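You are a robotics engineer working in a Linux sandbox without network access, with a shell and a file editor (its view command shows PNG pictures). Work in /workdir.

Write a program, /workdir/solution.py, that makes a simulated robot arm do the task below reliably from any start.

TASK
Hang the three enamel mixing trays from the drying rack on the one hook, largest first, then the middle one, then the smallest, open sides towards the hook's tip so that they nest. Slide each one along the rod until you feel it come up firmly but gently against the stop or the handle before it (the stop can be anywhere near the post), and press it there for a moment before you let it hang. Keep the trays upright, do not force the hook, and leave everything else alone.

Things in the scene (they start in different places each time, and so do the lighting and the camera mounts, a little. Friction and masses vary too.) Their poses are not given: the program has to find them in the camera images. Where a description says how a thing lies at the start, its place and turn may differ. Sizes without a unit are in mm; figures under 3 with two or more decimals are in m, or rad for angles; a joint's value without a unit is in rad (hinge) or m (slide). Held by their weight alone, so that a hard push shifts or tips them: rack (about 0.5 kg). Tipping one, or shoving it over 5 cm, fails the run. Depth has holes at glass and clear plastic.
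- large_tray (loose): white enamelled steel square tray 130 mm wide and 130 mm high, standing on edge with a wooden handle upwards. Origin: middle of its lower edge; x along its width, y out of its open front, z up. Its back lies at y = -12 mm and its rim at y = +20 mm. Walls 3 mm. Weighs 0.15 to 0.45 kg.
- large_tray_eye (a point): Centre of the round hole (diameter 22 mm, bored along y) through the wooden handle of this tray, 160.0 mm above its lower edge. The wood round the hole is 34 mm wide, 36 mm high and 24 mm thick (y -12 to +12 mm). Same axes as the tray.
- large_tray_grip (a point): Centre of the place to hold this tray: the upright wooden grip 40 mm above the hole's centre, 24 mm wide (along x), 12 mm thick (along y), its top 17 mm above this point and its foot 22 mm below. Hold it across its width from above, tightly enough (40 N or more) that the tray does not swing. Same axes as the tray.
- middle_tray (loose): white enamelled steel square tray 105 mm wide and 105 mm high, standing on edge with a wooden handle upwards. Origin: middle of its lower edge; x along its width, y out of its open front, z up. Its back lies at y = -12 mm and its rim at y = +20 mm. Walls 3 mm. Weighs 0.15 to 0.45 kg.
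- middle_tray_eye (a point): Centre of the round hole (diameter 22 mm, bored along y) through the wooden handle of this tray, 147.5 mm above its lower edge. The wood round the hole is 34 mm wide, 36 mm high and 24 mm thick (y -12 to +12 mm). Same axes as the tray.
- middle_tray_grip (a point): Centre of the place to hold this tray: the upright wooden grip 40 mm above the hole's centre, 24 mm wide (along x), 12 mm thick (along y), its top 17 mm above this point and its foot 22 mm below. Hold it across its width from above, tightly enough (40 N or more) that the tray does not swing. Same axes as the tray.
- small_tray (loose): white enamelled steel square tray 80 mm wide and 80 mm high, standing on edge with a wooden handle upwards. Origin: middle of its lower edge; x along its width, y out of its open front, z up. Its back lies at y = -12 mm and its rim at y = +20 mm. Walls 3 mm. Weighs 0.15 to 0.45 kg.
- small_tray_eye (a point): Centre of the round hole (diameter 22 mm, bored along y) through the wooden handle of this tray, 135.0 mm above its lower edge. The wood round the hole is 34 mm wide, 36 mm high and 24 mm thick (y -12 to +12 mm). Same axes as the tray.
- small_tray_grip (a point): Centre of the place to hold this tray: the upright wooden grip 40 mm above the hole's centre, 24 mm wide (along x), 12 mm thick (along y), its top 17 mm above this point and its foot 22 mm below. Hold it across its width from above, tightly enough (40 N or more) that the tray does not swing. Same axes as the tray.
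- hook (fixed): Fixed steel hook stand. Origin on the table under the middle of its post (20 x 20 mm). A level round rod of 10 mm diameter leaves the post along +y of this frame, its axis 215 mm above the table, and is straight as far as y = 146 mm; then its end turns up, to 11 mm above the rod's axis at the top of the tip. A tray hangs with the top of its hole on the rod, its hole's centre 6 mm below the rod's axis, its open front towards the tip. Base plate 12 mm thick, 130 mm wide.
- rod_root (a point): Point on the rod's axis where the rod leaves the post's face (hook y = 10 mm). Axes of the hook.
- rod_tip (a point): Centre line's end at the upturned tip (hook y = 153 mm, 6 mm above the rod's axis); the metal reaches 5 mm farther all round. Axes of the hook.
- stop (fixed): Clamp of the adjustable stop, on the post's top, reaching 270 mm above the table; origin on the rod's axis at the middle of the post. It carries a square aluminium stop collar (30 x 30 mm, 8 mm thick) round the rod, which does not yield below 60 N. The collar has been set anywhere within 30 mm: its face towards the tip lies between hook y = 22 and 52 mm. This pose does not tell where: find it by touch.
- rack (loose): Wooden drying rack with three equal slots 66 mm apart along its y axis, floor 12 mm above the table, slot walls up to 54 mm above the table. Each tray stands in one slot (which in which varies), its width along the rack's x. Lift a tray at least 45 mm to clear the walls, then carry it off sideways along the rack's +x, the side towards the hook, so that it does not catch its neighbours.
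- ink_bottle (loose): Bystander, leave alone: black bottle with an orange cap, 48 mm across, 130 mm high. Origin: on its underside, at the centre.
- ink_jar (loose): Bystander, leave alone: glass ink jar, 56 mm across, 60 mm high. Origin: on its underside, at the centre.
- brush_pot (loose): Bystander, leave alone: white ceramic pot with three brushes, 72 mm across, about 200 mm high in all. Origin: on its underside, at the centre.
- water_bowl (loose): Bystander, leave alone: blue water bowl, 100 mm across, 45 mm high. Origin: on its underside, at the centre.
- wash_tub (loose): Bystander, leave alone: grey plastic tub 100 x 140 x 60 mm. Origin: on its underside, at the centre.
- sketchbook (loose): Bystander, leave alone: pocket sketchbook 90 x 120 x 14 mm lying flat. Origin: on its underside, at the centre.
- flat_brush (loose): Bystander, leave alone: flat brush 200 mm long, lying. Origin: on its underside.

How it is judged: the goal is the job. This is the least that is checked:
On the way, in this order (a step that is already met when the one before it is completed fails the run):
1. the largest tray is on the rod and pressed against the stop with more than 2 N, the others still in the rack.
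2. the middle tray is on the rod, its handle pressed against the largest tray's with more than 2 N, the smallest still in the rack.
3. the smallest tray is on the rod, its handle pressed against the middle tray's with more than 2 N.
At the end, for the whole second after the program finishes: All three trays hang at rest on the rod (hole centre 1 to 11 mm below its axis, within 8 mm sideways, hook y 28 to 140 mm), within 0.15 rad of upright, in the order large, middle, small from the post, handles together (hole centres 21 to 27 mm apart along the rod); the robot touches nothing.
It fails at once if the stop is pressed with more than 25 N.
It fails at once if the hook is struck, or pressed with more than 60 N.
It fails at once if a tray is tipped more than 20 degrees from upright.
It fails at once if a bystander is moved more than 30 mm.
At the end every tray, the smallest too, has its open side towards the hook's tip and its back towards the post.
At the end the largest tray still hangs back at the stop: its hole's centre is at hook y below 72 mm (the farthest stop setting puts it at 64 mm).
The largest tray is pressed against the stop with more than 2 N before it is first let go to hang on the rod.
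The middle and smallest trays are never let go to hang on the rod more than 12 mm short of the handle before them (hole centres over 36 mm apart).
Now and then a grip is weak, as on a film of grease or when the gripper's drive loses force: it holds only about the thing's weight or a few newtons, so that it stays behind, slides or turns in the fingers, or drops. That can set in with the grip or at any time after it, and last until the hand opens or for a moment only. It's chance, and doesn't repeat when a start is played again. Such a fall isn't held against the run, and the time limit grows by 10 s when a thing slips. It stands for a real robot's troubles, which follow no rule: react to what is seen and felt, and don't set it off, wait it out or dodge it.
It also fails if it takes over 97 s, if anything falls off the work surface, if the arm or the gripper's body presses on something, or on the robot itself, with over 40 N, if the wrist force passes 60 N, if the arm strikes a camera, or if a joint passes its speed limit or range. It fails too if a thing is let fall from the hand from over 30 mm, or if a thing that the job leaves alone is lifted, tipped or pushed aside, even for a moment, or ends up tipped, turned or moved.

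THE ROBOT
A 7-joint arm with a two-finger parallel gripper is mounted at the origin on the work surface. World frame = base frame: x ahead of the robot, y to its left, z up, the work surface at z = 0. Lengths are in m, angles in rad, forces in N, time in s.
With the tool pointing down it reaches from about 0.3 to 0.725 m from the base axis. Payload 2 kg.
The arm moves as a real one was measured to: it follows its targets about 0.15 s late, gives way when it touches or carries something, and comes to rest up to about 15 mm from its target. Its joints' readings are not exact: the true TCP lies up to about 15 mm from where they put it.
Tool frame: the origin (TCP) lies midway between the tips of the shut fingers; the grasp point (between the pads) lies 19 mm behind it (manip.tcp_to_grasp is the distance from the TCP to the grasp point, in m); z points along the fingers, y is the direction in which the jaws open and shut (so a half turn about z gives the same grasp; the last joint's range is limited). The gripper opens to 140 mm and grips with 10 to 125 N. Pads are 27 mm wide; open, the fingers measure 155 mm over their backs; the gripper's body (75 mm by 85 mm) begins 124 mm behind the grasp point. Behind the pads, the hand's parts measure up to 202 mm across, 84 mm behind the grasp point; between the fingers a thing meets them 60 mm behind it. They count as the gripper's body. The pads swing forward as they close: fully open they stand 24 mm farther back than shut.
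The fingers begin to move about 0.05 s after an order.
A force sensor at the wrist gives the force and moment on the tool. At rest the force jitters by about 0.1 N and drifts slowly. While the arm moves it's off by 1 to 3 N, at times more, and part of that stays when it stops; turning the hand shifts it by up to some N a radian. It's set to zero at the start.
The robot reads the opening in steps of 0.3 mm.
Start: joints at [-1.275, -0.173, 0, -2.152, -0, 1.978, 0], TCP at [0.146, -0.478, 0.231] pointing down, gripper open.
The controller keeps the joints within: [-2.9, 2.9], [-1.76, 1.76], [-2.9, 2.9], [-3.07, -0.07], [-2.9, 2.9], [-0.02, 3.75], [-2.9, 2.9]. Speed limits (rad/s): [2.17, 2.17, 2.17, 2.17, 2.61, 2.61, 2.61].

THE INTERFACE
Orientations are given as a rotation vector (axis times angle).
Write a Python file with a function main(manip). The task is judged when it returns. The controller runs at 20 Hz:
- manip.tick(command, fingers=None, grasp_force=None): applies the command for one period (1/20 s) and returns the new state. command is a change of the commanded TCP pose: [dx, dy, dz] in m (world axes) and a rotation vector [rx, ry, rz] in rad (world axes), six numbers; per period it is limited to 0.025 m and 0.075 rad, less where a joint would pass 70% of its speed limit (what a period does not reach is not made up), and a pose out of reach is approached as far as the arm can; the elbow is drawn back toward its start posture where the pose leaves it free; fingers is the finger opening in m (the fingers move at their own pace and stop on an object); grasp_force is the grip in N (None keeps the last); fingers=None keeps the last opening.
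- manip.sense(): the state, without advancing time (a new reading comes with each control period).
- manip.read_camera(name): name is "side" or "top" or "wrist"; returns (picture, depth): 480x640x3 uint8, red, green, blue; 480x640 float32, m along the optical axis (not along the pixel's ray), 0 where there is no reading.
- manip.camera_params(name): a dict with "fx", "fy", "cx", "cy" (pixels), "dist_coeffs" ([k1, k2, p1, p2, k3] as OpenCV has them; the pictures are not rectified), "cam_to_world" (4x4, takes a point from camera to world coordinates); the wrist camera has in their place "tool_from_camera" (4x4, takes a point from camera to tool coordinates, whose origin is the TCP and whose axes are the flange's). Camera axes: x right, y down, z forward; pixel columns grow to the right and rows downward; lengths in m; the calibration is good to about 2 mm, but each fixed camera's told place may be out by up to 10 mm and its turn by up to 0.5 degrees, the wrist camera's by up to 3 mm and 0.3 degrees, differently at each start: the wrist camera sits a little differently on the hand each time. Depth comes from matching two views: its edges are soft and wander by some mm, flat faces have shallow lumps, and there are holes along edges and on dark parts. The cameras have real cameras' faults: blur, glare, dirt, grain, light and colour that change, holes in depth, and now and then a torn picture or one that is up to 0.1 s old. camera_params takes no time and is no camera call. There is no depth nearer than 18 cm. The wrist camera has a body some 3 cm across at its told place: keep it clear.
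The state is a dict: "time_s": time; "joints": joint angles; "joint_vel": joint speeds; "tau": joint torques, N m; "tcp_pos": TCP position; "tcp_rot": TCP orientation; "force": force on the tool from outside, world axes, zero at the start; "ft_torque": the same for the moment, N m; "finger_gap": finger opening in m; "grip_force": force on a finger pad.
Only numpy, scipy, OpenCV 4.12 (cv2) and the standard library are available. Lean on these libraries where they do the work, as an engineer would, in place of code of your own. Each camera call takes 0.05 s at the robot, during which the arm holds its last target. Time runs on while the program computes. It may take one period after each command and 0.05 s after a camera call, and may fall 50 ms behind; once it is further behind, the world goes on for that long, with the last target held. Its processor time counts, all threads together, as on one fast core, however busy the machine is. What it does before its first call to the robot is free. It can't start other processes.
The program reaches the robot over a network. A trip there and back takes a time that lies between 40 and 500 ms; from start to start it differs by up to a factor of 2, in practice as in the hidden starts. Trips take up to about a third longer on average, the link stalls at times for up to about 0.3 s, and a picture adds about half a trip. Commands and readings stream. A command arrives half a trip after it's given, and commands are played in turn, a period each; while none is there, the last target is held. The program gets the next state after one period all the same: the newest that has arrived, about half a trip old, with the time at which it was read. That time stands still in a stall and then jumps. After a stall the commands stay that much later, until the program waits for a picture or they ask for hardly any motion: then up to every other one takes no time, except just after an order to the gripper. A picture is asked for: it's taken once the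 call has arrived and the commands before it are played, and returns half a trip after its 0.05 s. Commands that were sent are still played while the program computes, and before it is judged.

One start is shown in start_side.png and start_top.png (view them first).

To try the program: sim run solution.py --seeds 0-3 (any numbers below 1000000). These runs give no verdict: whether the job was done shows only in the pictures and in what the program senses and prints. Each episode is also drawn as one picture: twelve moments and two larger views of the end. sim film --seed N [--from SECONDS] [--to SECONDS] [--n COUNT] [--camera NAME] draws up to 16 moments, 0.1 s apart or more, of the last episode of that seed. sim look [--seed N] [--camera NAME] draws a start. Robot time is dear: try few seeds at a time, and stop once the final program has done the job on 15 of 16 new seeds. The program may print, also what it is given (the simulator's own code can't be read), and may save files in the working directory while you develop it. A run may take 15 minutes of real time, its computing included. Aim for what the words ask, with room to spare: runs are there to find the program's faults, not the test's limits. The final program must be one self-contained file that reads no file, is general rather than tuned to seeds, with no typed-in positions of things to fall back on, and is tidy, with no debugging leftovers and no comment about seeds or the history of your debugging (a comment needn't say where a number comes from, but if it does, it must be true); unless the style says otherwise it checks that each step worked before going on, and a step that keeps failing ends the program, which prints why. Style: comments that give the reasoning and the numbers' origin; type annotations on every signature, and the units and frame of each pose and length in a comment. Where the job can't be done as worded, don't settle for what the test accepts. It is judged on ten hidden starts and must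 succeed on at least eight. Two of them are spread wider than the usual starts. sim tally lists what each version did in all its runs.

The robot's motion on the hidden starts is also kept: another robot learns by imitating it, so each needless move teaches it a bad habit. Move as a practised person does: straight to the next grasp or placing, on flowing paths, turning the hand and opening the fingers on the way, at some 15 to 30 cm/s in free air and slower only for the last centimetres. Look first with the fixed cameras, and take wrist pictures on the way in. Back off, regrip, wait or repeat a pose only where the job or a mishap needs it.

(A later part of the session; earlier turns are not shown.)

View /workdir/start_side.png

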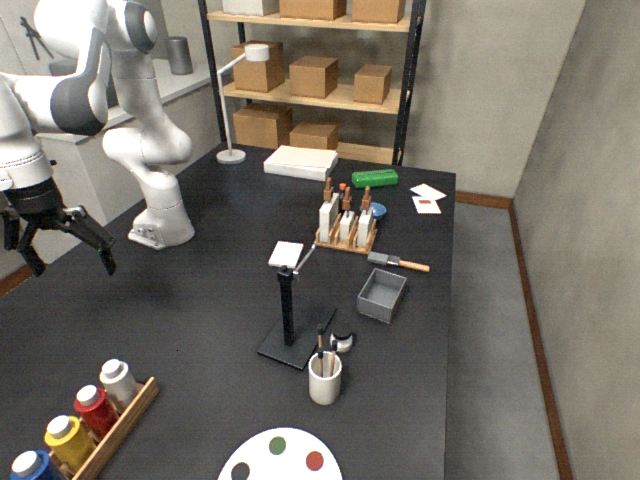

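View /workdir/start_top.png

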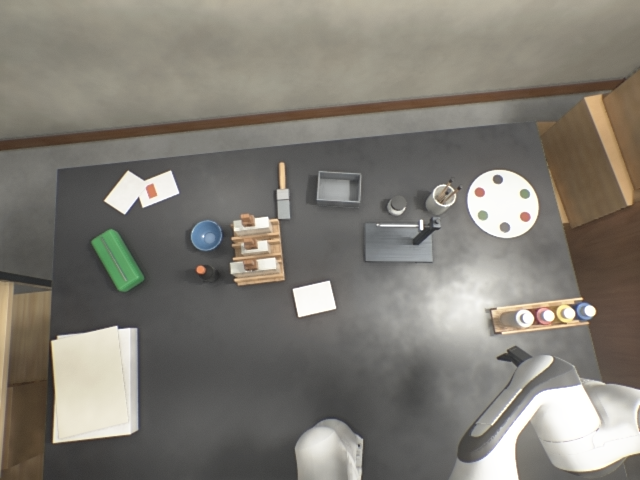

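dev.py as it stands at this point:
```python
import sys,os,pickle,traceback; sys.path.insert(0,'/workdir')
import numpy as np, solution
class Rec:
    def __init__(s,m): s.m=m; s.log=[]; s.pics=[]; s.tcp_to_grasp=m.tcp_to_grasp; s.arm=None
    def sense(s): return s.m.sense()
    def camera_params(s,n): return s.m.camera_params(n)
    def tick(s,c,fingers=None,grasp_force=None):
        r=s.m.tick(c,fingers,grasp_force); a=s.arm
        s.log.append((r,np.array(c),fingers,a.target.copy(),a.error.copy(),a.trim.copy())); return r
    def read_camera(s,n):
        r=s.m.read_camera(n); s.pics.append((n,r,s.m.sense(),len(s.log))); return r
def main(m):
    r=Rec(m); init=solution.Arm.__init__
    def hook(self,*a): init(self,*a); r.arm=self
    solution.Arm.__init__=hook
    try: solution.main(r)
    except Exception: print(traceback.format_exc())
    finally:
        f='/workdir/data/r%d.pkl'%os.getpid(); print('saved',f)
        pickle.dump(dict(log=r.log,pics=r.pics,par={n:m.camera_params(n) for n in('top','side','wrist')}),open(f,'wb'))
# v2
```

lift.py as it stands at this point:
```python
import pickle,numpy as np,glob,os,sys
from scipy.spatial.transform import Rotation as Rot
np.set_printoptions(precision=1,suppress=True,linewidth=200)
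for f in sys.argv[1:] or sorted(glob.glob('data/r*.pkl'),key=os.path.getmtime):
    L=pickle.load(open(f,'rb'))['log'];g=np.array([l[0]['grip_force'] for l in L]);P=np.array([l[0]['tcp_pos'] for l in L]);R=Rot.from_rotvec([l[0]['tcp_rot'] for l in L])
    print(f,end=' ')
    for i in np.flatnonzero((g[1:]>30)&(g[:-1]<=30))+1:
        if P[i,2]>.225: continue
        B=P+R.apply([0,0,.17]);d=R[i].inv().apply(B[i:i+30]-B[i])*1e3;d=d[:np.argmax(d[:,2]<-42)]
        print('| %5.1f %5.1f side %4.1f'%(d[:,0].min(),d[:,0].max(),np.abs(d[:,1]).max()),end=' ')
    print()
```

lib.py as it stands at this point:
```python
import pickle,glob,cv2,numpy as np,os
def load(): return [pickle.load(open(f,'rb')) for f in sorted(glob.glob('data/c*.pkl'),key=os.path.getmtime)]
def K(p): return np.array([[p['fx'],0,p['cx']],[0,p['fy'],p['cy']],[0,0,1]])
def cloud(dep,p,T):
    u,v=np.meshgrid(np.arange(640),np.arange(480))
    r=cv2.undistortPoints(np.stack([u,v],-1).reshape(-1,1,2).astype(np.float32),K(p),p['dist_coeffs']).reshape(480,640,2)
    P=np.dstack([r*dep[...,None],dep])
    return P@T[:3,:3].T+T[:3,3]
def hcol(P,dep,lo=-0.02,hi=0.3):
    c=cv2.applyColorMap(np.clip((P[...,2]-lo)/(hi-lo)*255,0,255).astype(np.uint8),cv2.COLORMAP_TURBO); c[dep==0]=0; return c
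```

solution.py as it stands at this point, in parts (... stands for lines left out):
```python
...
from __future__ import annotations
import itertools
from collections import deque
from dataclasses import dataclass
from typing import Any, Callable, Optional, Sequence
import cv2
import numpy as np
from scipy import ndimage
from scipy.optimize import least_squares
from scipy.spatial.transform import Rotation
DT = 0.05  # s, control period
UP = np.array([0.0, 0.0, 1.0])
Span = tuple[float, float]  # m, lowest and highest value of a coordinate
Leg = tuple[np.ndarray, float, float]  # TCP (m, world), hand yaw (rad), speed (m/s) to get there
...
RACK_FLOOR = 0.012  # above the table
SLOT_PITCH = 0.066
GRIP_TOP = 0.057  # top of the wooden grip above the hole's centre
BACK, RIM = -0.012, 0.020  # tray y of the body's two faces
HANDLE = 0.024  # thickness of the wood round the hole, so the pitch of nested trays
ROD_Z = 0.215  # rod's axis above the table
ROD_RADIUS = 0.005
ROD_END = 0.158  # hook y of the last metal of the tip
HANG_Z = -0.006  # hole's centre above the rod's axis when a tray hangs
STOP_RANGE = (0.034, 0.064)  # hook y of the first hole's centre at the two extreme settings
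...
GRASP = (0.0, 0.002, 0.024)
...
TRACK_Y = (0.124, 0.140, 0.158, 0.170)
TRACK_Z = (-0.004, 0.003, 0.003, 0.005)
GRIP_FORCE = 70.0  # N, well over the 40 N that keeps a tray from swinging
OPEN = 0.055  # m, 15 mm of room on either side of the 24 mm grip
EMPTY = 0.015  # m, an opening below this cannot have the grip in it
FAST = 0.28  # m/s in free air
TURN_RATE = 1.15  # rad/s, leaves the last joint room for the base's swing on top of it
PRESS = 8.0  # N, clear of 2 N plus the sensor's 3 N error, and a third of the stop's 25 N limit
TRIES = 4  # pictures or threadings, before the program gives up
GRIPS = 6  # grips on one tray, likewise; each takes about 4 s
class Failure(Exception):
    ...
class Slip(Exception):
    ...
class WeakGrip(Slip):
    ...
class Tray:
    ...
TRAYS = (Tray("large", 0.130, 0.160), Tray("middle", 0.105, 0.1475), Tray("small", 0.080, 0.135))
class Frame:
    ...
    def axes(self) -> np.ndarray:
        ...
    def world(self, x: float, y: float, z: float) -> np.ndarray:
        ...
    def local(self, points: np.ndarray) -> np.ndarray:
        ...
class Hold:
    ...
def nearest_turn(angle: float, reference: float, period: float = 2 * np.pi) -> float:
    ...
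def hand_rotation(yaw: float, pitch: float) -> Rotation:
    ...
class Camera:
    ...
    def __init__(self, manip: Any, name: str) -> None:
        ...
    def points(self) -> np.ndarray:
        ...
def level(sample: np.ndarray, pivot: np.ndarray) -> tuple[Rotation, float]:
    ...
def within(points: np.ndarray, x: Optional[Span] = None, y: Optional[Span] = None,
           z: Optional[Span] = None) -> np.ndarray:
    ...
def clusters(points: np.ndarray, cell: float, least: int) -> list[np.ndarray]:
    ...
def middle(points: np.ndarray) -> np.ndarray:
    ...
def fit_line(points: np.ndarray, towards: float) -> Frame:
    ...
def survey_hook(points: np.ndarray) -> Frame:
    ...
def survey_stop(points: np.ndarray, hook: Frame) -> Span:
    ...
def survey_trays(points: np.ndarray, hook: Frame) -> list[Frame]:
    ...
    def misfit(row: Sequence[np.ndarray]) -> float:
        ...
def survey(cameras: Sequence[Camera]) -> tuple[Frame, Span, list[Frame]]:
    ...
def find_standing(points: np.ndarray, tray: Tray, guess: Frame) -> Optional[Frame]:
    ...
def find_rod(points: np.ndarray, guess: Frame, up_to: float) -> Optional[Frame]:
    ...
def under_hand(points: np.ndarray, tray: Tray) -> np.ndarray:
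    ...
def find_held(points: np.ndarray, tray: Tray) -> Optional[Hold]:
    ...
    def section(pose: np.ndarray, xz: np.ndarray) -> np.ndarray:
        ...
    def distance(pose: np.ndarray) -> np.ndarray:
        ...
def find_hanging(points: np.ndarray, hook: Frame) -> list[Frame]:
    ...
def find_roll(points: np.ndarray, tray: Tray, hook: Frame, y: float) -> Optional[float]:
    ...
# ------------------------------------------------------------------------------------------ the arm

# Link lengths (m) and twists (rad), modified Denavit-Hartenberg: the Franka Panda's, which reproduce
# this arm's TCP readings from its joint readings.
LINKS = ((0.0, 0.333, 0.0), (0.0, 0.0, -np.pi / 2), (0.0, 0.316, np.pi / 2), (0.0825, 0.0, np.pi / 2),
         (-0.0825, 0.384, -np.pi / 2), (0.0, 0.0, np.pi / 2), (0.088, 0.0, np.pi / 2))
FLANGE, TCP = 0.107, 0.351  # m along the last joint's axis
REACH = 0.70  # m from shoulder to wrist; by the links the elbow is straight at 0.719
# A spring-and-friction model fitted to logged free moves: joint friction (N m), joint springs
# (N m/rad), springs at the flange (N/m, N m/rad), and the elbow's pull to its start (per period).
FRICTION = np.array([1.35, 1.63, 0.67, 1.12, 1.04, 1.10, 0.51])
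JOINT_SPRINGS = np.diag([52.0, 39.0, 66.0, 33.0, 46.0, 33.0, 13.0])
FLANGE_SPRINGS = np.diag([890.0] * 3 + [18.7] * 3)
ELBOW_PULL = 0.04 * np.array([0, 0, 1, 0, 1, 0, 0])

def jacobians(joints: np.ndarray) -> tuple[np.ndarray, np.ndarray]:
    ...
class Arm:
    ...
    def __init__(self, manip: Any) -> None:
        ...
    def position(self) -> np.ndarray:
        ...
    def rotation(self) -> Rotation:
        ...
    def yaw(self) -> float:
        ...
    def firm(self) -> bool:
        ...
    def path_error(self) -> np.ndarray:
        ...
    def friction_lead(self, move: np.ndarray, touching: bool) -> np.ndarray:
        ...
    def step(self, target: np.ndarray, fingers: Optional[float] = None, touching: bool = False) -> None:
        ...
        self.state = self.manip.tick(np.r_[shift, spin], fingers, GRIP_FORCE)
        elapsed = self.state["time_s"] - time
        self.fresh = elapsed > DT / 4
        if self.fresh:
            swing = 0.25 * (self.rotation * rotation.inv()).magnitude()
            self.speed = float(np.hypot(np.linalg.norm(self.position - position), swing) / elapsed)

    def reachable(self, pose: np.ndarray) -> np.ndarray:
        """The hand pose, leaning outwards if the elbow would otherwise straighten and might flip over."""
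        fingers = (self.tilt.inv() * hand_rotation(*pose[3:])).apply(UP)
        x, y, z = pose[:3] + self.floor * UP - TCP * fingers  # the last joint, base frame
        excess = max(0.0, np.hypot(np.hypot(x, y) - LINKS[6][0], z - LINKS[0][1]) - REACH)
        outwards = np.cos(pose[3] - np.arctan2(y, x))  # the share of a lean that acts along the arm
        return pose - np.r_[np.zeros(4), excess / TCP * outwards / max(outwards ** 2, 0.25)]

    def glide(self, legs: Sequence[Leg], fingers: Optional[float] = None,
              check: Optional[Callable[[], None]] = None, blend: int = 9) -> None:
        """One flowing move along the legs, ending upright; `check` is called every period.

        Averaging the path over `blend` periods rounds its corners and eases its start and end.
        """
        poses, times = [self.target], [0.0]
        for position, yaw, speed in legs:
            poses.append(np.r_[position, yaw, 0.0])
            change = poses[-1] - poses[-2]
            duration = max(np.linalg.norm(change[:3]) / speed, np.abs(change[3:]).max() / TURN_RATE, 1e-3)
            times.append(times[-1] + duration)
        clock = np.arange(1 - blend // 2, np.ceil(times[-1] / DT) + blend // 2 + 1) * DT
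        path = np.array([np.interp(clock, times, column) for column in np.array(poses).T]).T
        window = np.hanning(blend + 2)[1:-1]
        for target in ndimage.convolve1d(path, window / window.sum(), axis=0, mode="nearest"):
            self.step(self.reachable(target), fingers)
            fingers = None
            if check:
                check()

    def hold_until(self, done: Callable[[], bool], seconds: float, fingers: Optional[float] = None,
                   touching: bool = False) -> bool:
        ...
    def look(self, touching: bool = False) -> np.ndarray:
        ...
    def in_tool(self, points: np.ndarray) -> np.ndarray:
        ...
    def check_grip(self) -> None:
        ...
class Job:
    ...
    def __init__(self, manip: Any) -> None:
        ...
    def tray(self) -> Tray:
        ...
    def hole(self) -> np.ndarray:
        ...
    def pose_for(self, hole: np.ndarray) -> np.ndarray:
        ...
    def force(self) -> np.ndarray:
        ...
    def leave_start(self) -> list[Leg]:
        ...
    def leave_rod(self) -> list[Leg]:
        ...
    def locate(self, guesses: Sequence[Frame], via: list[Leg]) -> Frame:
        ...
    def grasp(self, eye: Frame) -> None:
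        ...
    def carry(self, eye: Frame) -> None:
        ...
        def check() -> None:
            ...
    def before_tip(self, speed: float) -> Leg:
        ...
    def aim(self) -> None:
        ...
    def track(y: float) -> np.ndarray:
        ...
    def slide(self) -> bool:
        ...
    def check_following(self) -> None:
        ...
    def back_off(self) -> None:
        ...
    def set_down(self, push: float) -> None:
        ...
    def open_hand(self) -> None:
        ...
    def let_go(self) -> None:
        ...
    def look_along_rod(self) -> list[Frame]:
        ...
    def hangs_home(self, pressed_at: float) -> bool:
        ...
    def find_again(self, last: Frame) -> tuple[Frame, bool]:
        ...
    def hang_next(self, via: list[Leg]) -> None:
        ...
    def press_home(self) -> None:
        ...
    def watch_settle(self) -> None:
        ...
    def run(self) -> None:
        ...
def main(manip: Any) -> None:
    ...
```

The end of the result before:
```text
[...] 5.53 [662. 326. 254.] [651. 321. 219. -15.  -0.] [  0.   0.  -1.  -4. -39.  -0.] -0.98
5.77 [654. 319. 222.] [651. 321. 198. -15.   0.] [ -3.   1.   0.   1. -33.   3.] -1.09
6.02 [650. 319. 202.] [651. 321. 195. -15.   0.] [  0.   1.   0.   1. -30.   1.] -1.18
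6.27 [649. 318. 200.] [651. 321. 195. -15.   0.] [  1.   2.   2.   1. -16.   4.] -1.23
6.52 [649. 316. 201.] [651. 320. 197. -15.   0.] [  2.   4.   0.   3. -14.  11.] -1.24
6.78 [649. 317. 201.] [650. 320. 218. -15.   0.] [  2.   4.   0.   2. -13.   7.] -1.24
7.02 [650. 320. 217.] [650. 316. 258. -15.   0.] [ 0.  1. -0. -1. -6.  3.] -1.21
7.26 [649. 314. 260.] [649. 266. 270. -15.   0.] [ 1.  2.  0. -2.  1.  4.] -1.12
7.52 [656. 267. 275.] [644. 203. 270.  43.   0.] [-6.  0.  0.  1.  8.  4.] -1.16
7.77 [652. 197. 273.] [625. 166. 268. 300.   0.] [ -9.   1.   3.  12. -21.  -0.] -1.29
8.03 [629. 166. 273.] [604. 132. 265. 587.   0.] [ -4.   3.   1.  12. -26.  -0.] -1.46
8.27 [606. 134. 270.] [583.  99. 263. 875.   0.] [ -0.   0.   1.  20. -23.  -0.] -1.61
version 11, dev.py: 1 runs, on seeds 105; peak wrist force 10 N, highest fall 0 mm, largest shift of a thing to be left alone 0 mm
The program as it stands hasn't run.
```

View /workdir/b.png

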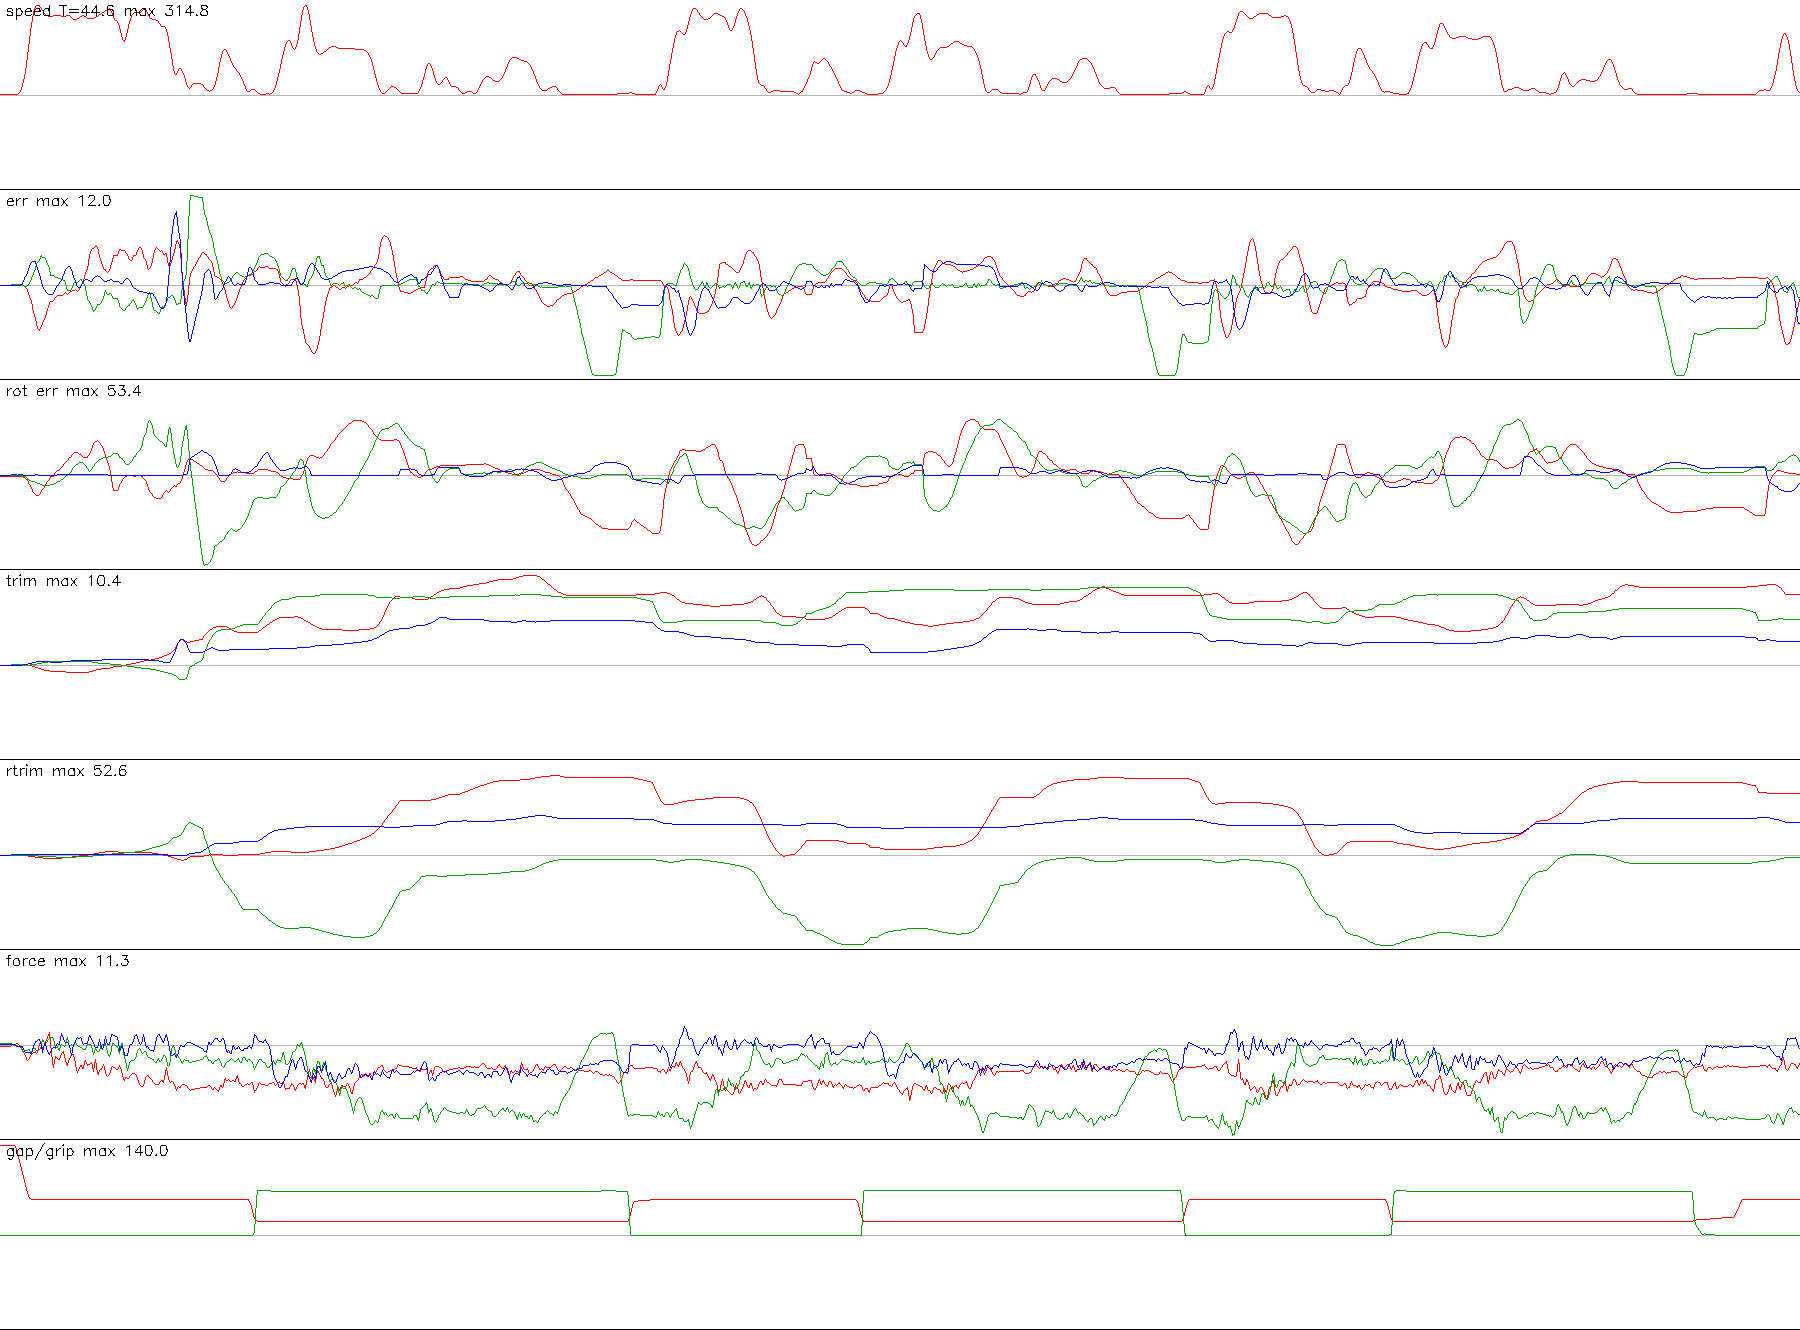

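```bash
cd /workdir; python3 - <<'E'
s=open('solution.py').read()
def rep(a,b):
    global s
    assert s.count(a)==1,a
    s=s.replace(a,b)
def between(a,b,new):
    global s
    i=s.index(a);j=s.index(b,i);s=s[:i]+new+s[j:]
rep('''REACH = 0.70  # m from shoulder to wrist; by the links the elbow is straight at 0.719
''','''STRAIGHT = 0.719  # m from shoulder to wrist with the elbow straight, by the links above
REACH = 0.70  # m, as much of that as is used
ELBOW_RATE = 1.0  # rad/s; the controller drops whatever would take the elbow over 1.5
''')
between('''    def reachable(''','''    def glide(self''','''    def stretch(self, pose: np.ndarray) -> float:
        """The distance (m) from shoulder to wrist at a hand pose."""
        fingers = (self.tilt.inv() * hand_rotation(*pose[3:])).apply(UP)
        x, y, z = pose[:3] + self.floor * UP - TCP * fingers  # the last joint, base frame
        return float(np.hypot(np.hypot(x, y) - LINKS[6][0], z - LINKS[0][1]))

    def reachable(self, pose: np.ndarray) -> np.ndarray:
        """The hand pose, leaning outwards if the elbow would otherwise straighten and might flip over."""
        excess = max(0.0, self.stretch(pose) - REACH)
        outwards = np.cos(pose[3] - np.arctan2(pose[1], pose[0]))  # the share of a lean along the arm
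        return pose - np.r_[np.zeros(4), excess / TCP * outwards / max(outwards ** 2, 0.25)]

''')
between('''        poses, times = [self.target], [0.0]''','''        clock = ''','''        poses, times = [self.target], [0.0]
        for position, yaw, speed in legs:
            # Timed in tenths, because the elbow has to turn ever faster as the arm straightens.
            for pose in np.linspace(poses[-1], np.r_[position, yaw, 0.0], 11)[1:]:
                change = np.abs(pose - poses[-1])
                bends = [2 * np.arccos(min(self.stretch(p), REACH) / STRAIGHT) for p in (poses[-1], pose)]
                times.append(times[-1] + max(np.linalg.norm(change[:3]) / speed, change[3:].max() / TURN_RATE,
                                             abs(bends[1] - bends[0]) / ELBOW_RATE, 1e-4))
                poses.append(pose)
''')
open('solution.py','w').write(s)
E
echo "# v3" >> dev.py; sim run dev.py --seeds 105 > o.txt; cat o.txt; f=$(grep -o 'data/r.*pkl' o.txt); python3 lift.py $f; python3 - $f <<'E'
import pickle,numpy as np,sys
np.set_printoptions(precision=1,suppress=True,linewidth=220)
L=pickle.load(open(sys.argv[1],'rb'))['log']
print(np.abs([l[5] for l in L]).max(0)*1e3,np.abs([l[0]['joint_vel'] for l in L]).max(0))
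E
```

```text
seed 105: ran (45.29 s, 0.11 s of it while the program computed)
  peaks (forces smoothed over 0.04 s; joint_speed as a share of its limit): {'wrist_N': 10.05, 'joint_speed': 0.59}
  printed:
    The large tray was pressed with 10 N and hangs at hook y = 40.4 mm.
    The middle tray was pressed with 8 N and hangs at hook y = 62.8 mm.
    The small tray was pressed with 8 N and hangs at hook y = 89.9 mm.
    All three trays hang nested on the hook.
    saved /workdir/data/r27735.pkl
seed 105 drawn, picture: /workdir/pics/film_43_105.png
1 run
data/r27735.pkl |  -0.2   2.8 side  2.9 |   0.0   3.1 side  1.6 |  -1.4   1.6 side  1.2 
[ 8.4  6.1  4.3 33.7 39.9 17.6] [0.6 0.8 0.3 1.2 0.4 0.4 1.5]
```

```bash
cd /workdir; cat > gaps.py <<'E'
from lib import *
import solution as S,sys
np.set_printoptions(precision=1,suppress=True,linewidth=200)
for f in sys.argv[1:]:
    d=pickle.load(open(f,'rb'))
    class M:
        def camera_params(s,n): return d['par'][n]
        def read_camera(s,n): return s.pic[1]
        def sense(s): return s.pic[2]
    m=M();m.pic=d['pics'][0];hook,_,slots=S.survey([S.Camera(m,'top')]);W=[p for p in d['pics'] if p[0]=='wrist'];m.pic=W[0];a=S.Arm(m)
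    print(f,np.abs([l[5] for l in d['log']]).max(0)*1e3)
    for k,p in enumerate(W):
        m.pic=p;P=a.look()
        if k in(1,4,7): h=S.find_rod(P,hook,hook.local(a.position)[1]-.022);print('  tip',hook.local(h.world(0,.158,0))*1e3);hook=h
        if k in(2,5) or k>=8: print('  ',k,np.array([hook.local(e.origin)[1] for e in S.find_hanging(P,hook)])*1e3)
E
python3 gaps.py data/r27735.pkl data/r29314.pkl | head -34; python3 - <<'E'
import pickle,numpy as np
np.set_printoptions(precision=0,suppress=True,linewidth=220)
L=pickle.load(open('data/r27735.pkl','rb'))['log']
for l in L[50:260:8]: print('%.1f'%l[0]['time_s'],l[3]*1e3,l[4]*1e3,l[5]*1e3,l[0]['joint_vel']*10)
E
```

```text
data/r27735.pkl [ 8.4  6.1  4.3 33.7 39.9 17.6]
  tip [ -6.4 134.3  -0.3]
   2 [40.4]
  tip [ -2.2 158.1   0. ]
   5 [39.2 62.8]
  tip [ -0.8 156.1  -0. ]
   8 [42.  65.9 89.9]
   9 [43.2 66.8 90.8]
   10 [43.1 66.9 90.9]
   11 [43.  66.9 90.9]
   12 [43.  66.6 90.9]
data/r29314.pkl [ 4.   3.4  6.4 15.  15.1  6.5]
  tip [  5.1 138.6   0.5]
   2 [44.9]
  tip [ -1.5 157.8  -0.1]
   5 [45.4 69.1]
  tip [  1.1 158.1   0. ]
   8 [45.6 69.6 94.2]
   9 [47.2 70.9 95.2]
   10 [47.2 70.6 94.3]
   11 [47.1 70.6 94.8]
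   12 [47.1 70.6 94.6]
   13 [47.1 70.6 94.7]
   14 [47.1 70.9 94.6]
   15 [47.2 70.6 94.4]
   16 [47.1 70.6 94.5]
   17 [47.2 70.6 94.2]
   18 [47.1 70.6 94.5]
   19 [47.1 70.6 94.6]
2.8 [ 503.   55.  303. -418.    0.] [ 3. -1.  1. -2. 12. -0.] [-0.  0.  1.  2.  1.  0.] [4. 4. 2. 3. 0. 1. 3.]
3.2 [ 562.  150.  293. -270.    0.] [ 4. -3.  1. -0.  6. -0.] [ 0. -0.  1.  2.  1.  0.] [ 3.  5.  1.  4. -3.  0.  2.]
3.5 [ 617.  240.  284. -131.    0.] [ 4. -3. -1. -2. 22. -0.] [ 0. -0.  1.  2.  3.  0.] [ 5.  8. -0.  7. -4.  0.  2.]
4.0 [665. 319. 275.  -9. -39.] [  4.  -2.  -1. -14.  16.  -0.] [ 1. -1.  0.  0.  6.  0.] [ 6.  7. -2. 10. -3. -4. -0.]
4.4 [673. 332. 274.  12. -76.] [ 4. -2.  7. -8.  5. -0.] [ 2. -1.  1. -3.  9. -0.] [ 3.  1. -2.  2. -0.  1. -1.]
4.8 [673. 332. 274.  12. -76.] [-2.  6. -6. 10. 15.  2.] [ 3. -1.  2. -2. 14.  0.] [ 1.  0. -2.  1.  1. -1. -1.]
5.4 [657. 323. 241. -11. -23.] [  1.   3.  -2.   1. -34.   1.] [ 5.  3.  1.  2. -8.  4.] [ 0. -0. -1. -2.  1.  2. -0.]
5.8 [650. 319. 200. -21.   0.] [ -5.  -0.   2.   1. -22.  -0.] [  4.   3.   2.   1. -19.   4.] [ 0. -1. -1. -4.  1.  3. -0.]
6.2 [650. 319. 196. -21.   0.] [ -0.   0.   1.   1. -18.  -1.] [  3.   3.   2.   2. -26.   4.] [ 0. -1. -1. -2.  0.  1.  0.]
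6.6 [650. 319. 197. -21.   0.] [ 1.  3.  0.  2. -9.  4.] [  3.   4.   2.   2. -28.   5.] [ 1. -0. -1.  0.  0. -0. -0.]
7.0 [649. 318. 242. -21.   0.] [ 1.  1.  0.  1. -7.  5.] [  4.   5.   2.   3. -33.   8.] [ 1. -0. -1.  2.  0. -1. -0.]
7.4 [647. 252. 271. -21.   0.] [ 0.  1.  1. -3.  5.  4.] [  4.   6.   2.   2. -33.   9.] [-0. -2. -2. -0.  1. -1. -2.]
7.8 [628. 172. 268. 228.   0.] [ -9.   1.   2.  12. -15.  -0.] [  3.   6.   2.   3. -32.  10.] [-3. -4. -1. -6.  1.  2. -7.]
8.2 [595. 119. 265. 688.   0.] [ -2.   1.   0.  12. -24.  -0.] [  2.   6.   2.   4. -35.  10.] [ -2.  -4.  -0.  -7.  -0.   2. -13.]
8.6 [ 562.   66.  261. 1148.    0.] [ -1.   0.   1.  23. -16.  -0.] [  2.   6.   2.   6. -37.  10.] [ -1.  -4.  -1.  -5.  -0.   2. -13.]
9.0 [ 529.   14.  257. 1602.    0.] [ 0.  0.  2. 27. -4. -0.] [  2.   6.   2.   8. -38.  10.] [ -1.  -3.  -2.  -4.   0.   1. -14.]
9.4 [ 520.   -1.  256. 1729.    0.] [ 2. -2.  2. 17. 10. -0.] [  2.   6.   2.  12. -37.  10.] [-0. -2. -1. -2. -0.  1. -6.]
10.0 [ 522.   -3.  252. 1723.    4.] [ 0. -0.  0.  2. 22.  5.] [  5.   6.   3.  18. -27.  10.] [ 0.  1. -0.  0.  0.  0. -0.]
10.4 [ 530.  -38.  242. 1706.   17.] [ 1. -1.  1.  4. 10. -0.] [  4.   5.   4.  19. -18.  11.] [-2.  1. -0. -0. -1.  1. -0.]
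10.8 [ 531.  -47.  242. 1706.   17.] [3. 0. 0. 6. 3. 6.] [  6.   5.   4.  22. -17.  13.] [ 0.  0.  0.  0.  0. -0. -0.]
11.1 [ 533.  -63.  241. 1706.   17.] [ 1.  0. -1.  7.  4. -0.] [  7.   6.   4.  25. -15.  14.] [-0.  0. -0.  0. -0.  0. -1.]
11.6 [ 535.  -74.  240. 1706.   17.] [ 1. -0.  1.  6. -0. -0.] [  7.   6.   4.  27. -15.  14.] [-0.  0. -0.  0.  0. -0. -0.]
12.0 [ 539. -108.  233. 1706.   17.] [ 1.  0. -0.  4.  0. -1.] [  8.   6.   4.  30. -15.  14.] [-1.  0. -0.  0.  0. -0. -1.]
12.4 [ 546. -155.  233. 1706.   17.] [ 0.  0. -1.  1.  5.  2.] [  8.   6.   4.  31. -14.  14.] [-1.  1. -1.  1.  0.  1. -2.]
12.8 [ 548. -175.  233. 1706.   17.] [-0. -0. -0.  2.  8.  3.] [  8.   6.   4.  32. -12.  16.] [-1.  1. -1.  1.  0. -0. -2.]
13.2 [ 550. -185.  233. 1706.   17.] [-1. -0.  0.  2.  5. -0.] [ 8.  6.  4. 33. -7. 17.] [-0.  0.  0.  1.  0. -0. -0.]
13.6 [ 551. -195.  233. 1706.   17.] [-1. -0. -0. -1.  1. -3.] [ 7.  5.  4. 34. -6. 15.] [-0.  0.  0.  0.  1. -0. -0.]
```

```bash
cd /workdir; grep -n "DBG\|seed" solution.py; awk 'length>120' solution.py; sim run solution.py --seeds 200-215 > final.txt; grep -v "printed:\|drawn" final.txt | sed 's/peaks (forces.*limit)//; s/The \(.*\) tray was pressed with/\1/; s/and hangs at hook//'; sim tally | tail -1
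```

```text
seed 200: ran (43.36 s, 0.07 s of it while the program computed)
  : {'wrist_N': 8.39, 'joint_speed': 0.64}
    large 8 N  y = 42.5 mm.
    middle 8 N  y = 68.6 mm.
    small 8 N  y = 91.1 mm.
    All three trays hang nested on the hook.
seed 201: ran (39.55 s, 0.07 s of it while the program computed)
  : {'wrist_N': 9.03, 'joint_speed': 0.59}
    large 8 N  y = 34.9 mm.
    middle 9 N  y = 58.9 mm.
    small 8 N  y = 83.9 mm.
    All three trays hang nested on the hook.
seed 202: ran (41.78 s, 0.07 s of it while the program computed)
  : {'wrist_N': 9.28, 'joint_speed': 0.64}
    large 9 N  y = 37.1 mm.
    middle 9 N  y = 62.4 mm.
    small 8 N  y = 86.2 mm.
    All three trays hang nested on the hook.
seed 203: ran (44.38 s, 0.07 s of it while the program computed)
  : {'wrist_N': 10.51, 'joint_speed': 0.64}
    large 9 N  y = 52.1 mm.
    middle 10 N  y = 76.4 mm.
    small 8 N  y = 99.6 mm.
    All three trays hang nested on the hook.
seed 204: ran (43.01 s, 0.06 s of it while the program computed)
  : {'wrist_N': 9.86, 'joint_speed': 0.65}
    large 10 N  y = 59.5 mm.
    middle 8 N  y = 81.9 mm.
    small 8 N  y = 106.9 mm.
    All three trays hang nested on the hook.
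seed 205: ran (43.67 s, 0.05 s of it while the program computed)
  : {'wrist_N': 10.05, 'joint_speed': 0.63}
    large 8 N  y = 44.9 mm.
    middle 9 N  y = 69.5 mm.
    small 10 N  y = 93.3 mm.
    All three trays hang nested on the hook.
seed 206: ran (42.11 s, 0.07 s of it while the program computed)
  : {'wrist_N': 9.32, 'joint_speed': 0.61}
    large 10 N  y = 43.8 mm.
    middle 8 N  y = 68.6 mm.
    small 8 N  y = 91.2 mm.
    All three trays hang nested on the hook.
seed 207: ran (39.27 s, 0.07 s of it while the program computed)
  : {'wrist_N': 10.18, 'joint_speed': 0.61}
    large 8 N  y = 59.5 mm.
    middle 8 N  y = 84.6 mm.
    small 9 N  y = 110.8 mm.
    All three trays hang nested on the hook.
seed 208: ran (45.39 s, 0.06 s of it while the program computed)
  : {'wrist_N': 9.97, 'joint_speed': 0.64}
    large 10 N  y = 61.2 mm.
    middle 8 N  y = 85.3 mm.
    Trouble with the small tray: the grip gave way under its weight.
    small 8 N  y = 111.2 mm.
    All three trays hang nested on the hook.
seed 209: ran (43.75 s, 0.05 s of it while the program computed)
  : {'wrist_N': 10.01, 'joint_speed': 0.61}
    large 8 N  y = 54.8 mm.
    middle 8 N  y = 78.2 mm.
    small 9 N  y = 103.4 mm.
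    All three trays hang nested on the hook.
seed 210: ran (41.85 s, 0.06 s of it while the program computed)
  : {'wrist_N': 9.18, 'joint_speed': 0.6}
    large 8 N  y = 47.8 mm.
    middle 10 N  y = 74.1 mm.
    small 8 N  y = 98.2 mm.
    All three trays hang nested on the hook.
seed 211: ran (41.77 s, 0.06 s of it while the program computed)
  : {'wrist_N': 10.02, 'joint_speed': 0.62}
    large 10 N  y = 57.3 mm.
    middle 9 N  y = 80.1 mm.
    small 10 N  y = 105.2 mm.
    All three trays hang nested on the hook.
seed 212: ran (41.45 s, 0.05 s of it while the program computed)
  : {'wrist_N': 8.81, 'joint_speed': 0.58}
    large 8 N  y = 36.3 mm.
    middle 9 N  y = 63.3 mm.
    small 8 N  y = 88.0 mm.
    All three trays hang nested on the hook.
seed 213: ran (41.67 s, 0.06 s of it while the program computed)
  : {'wrist_N': 9.27, 'joint_speed': 0.62}
    large 8 N  y = 38.6 mm.
    middle 8 N  y = 63.2 mm.
    small 8 N  y = 87.6 mm.
    All three trays hang nested on the hook.
seed 214: ran (41.87 s, 0.05 s of it while the program computed)
  : {'wrist_N': 8.46, 'joint_speed': 0.58}
    large 8 N  y = 37.7 mm.
    middle 9 N  y = 62.5 mm.
    small 8 N  y = 86.6 mm.
    All three trays hang nested on the hook.
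seed 215: ran (44.02 s, 0.06 s of it while the program computed)
  : {'wrist_N': 10.14, 'joint_speed': 0.62}
    large 9 N  y = 55.7 mm.
    middle 8 N  y = 79.5 mm.
    small 8 N  y = 104.1 mm.
    All three trays hang nested on the hook.
16 run
version 13, solution.py as it stands: 16 runs, on seeds 200-215; peak wrist force 10 N, highest fall 0 mm, largest shift of a thing to be left alone 0 mm
```

```bash
cd /workdir; python3 - <<'E'
import cv2,re,numpy as np
fs=re.findall(r'picture: (\S+)',open('final.txt').read())
ims=[cv2.resize(cv2.imread(f)[690:960,150:420],None,fx=1.6,fy=1.6) for f in fs]
cv2.imwrite('a.png',np.vstack([np.hstack(ims[i:i+4]) for i in range(0,16,4)]))
E
sed -n 1,75p solution.py
```

View /workdir/a.png

```text
"""Hang three nesting trays from the drying rack on the hook, largest first.

The top camera gives the layout to a centimetre or two. The wrist camera gives the last
millimetres: once above each tray, once in front of the rod (rod and held tray are then in the
same picture, so the errors of the camera's mount and of the joints cancel), and once after
letting go. The stop is found by touch.

Units are m, rad, s and N. "World" is the base frame with z measured from the table as the
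cameras see it. A hand pose is [x, y, z, yaw, pitch]: the TCP in the world, the heading of the
tool's x axis, and a lean about the jaws' axis (0 is straight down). A tray is held with the
tool's x along its y. That puts the wrist camera behind the tray, where it sees the rod coming.
"""
from __future__ import annotations

import itertools
from collections import deque
from dataclasses import dataclass
from typing import Any, Callable, Optional, Sequence

import cv2
import numpy as np
from scipy import ndimage
from scipy.optimize import least_squares
from scipy.spatial.transform import Rotation

DT = 0.05  # s, control period
UP = np.array([0.0, 0.0, 1.0])
Span = tuple[float, float]  # m, lowest and highest value of a coordinate
Leg = tuple[np.ndarray, float, float]  # TCP (m, world), hand yaw (rad), speed (m/s) to get there

# Sizes from the task's description, m.
RACK_FLOOR = 0.012  # above the table
SLOT_PITCH = 0.066
GRIP_TOP = 0.057  # top of the wooden grip above the hole's centre
BACK, RIM = -0.012, 0.020  # tray y of the body's two faces
HANDLE = 0.024  # thickness of the wood round the hole, so the pitch of nested trays
ROD_Z = 0.215  # rod's axis above the table
ROD_RADIUS = 0.005
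ROD_END = 0.158  # hook y of the last metal of the tip
HANG_Z = -0.006  # hole's centre above the rod's axis when a tray hangs
STOP_RANGE = (0.034, 0.064)  # hook y of the first hole's centre at the two extreme settings

# The TCP from the hole's centre when gripping (m, tray frame). The fingertips stay 6 mm above the
# wood round the hole, and the 27 mm pads sit 2 mm forward to keep off the clamp and the last grip.
GRASP = (0.0, 0.002, 0.024)
# The way of the hole's centre (m, hook frame), read from the right: it meets the tip about centred on
# it, runs midway between tip and rod while both are in the 24 mm long hole, and then sinks almost
# onto the rod, where the bodies nest with room all round.
TRACK_Y = (0.124, 0.140, 0.158, 0.170)
TRACK_Z = (-0.004, 0.003, 0.003, 0.005)
GRIP_FORCE = 70.0  # N, well over the 40 N that keeps a tray from swinging
OPEN = 0.055  # m, 15 mm of room on either side of the 24 mm grip
EMPTY = 0.015  # m, an opening below this cannot have the grip in it
FAST = 0.28  # m/s in free air
TURN_RATE = 1.15  # rad/s, leaves the last joint room for the base's swing on top of it
PRESS = 8.0  # N, clear of 2 N plus the sensor's 3 N error, and a third of the stop's 25 N limit
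TRIES = 4  # pictures or threadings, before the program gives up
GRIPS = 6  # grips on one tray, likewise; each takes about 4 s


class Failure(Exception):
    """A step cannot be done; the message says why."""


class Slip(Exception):
    """The tray has left the fingers, or no longer follows them."""


class WeakGrip(Slip):
    """The tray is still between the fingers, but not firmly."""


@dataclass(frozen=True)
class Tray:
    name: str
```

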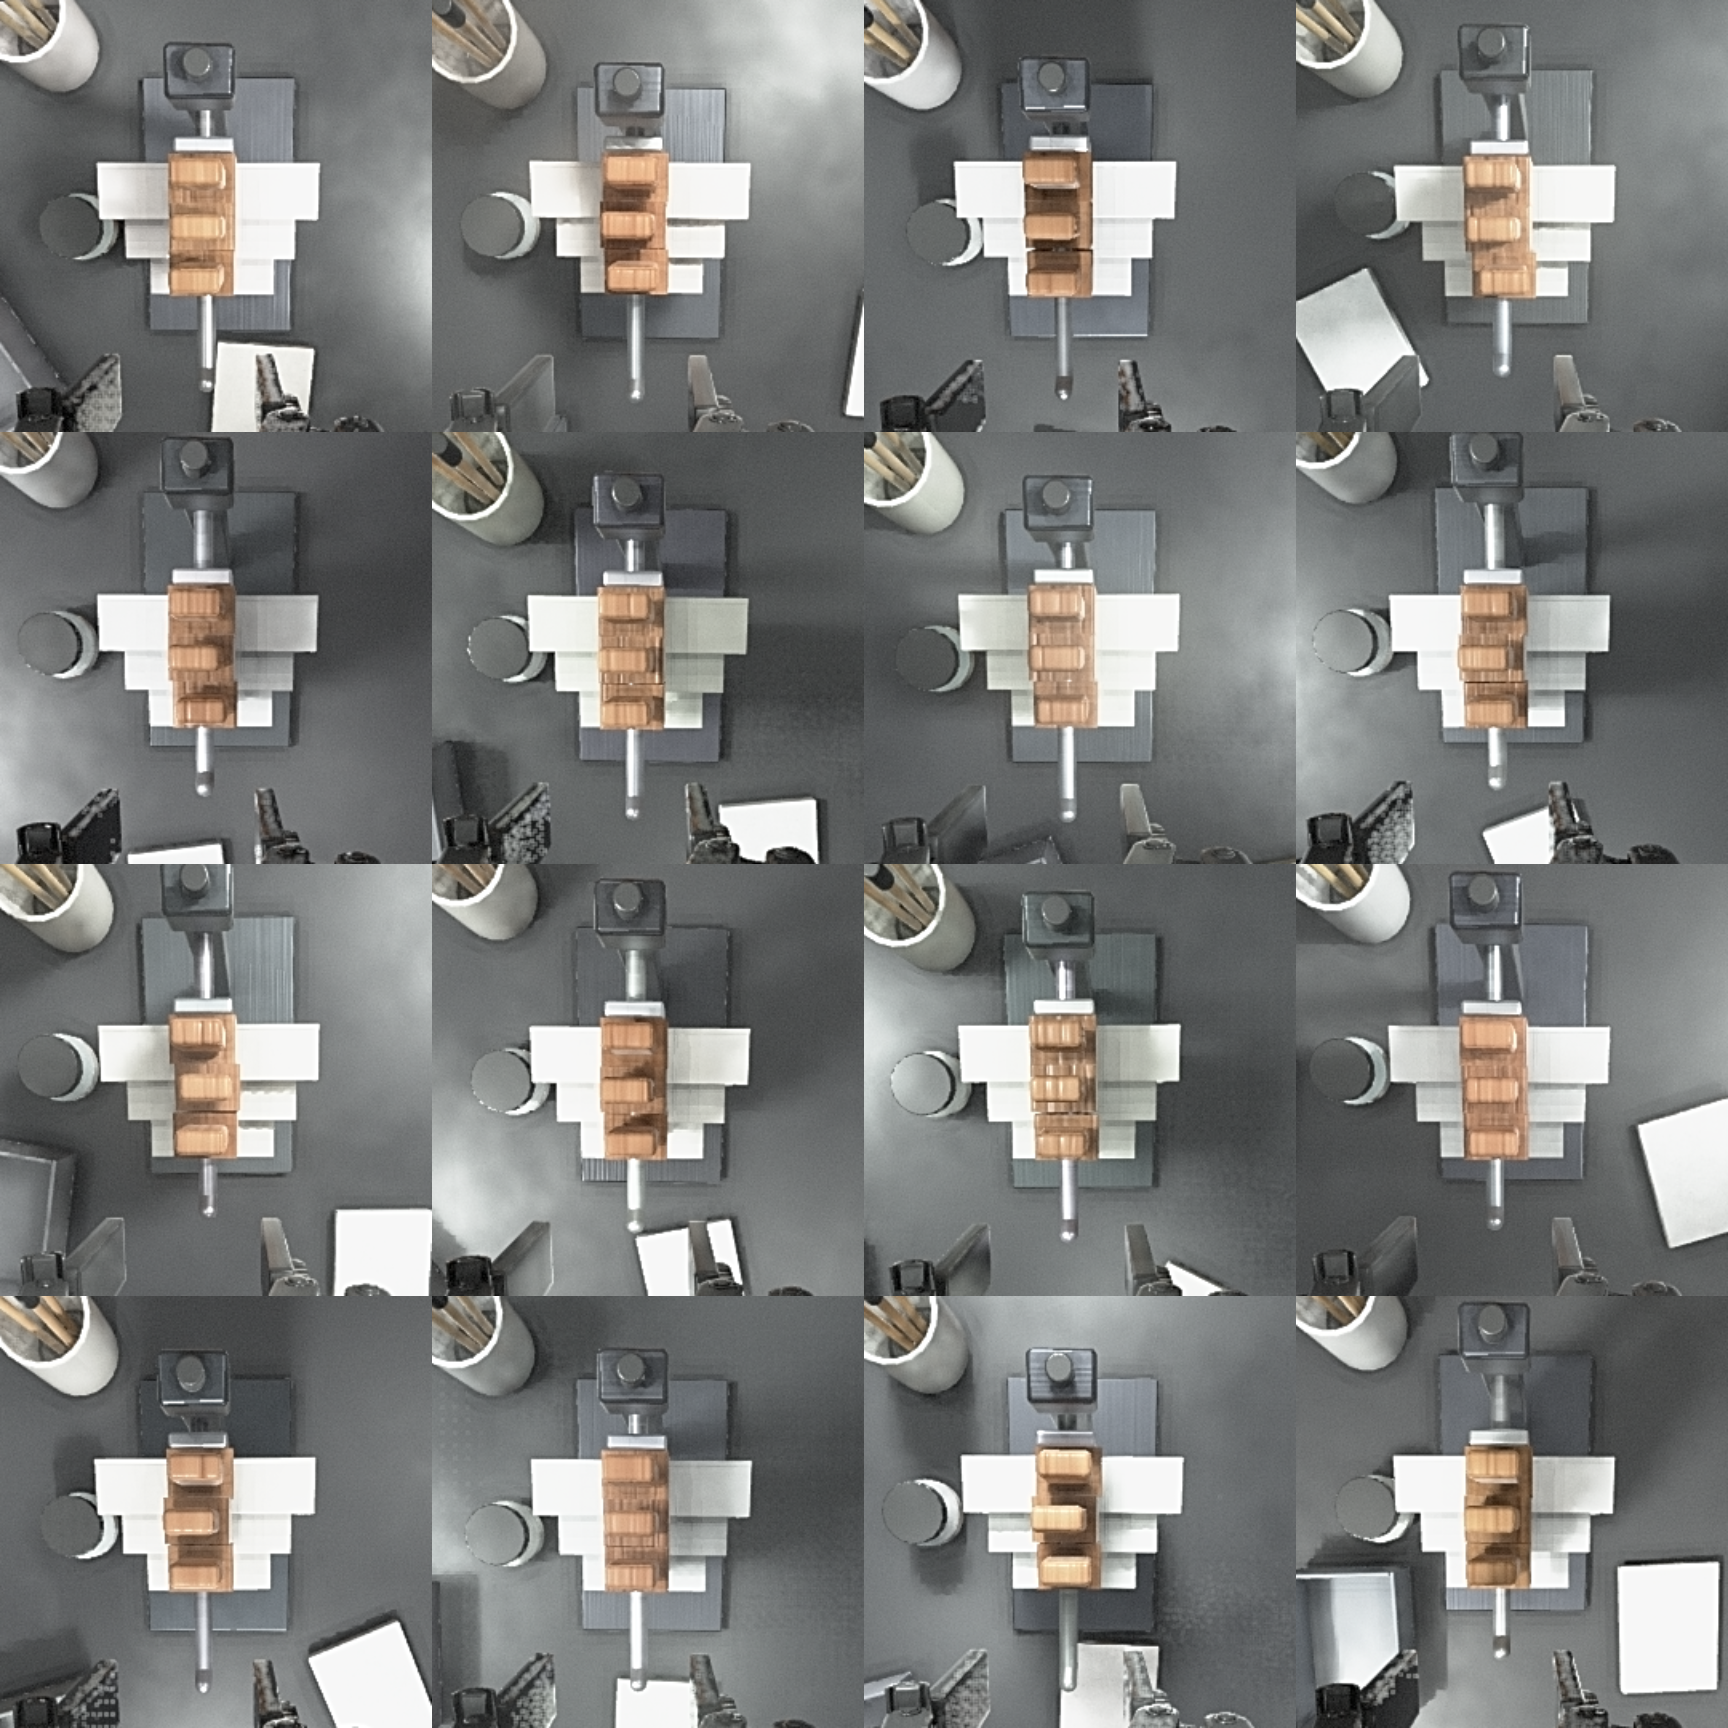

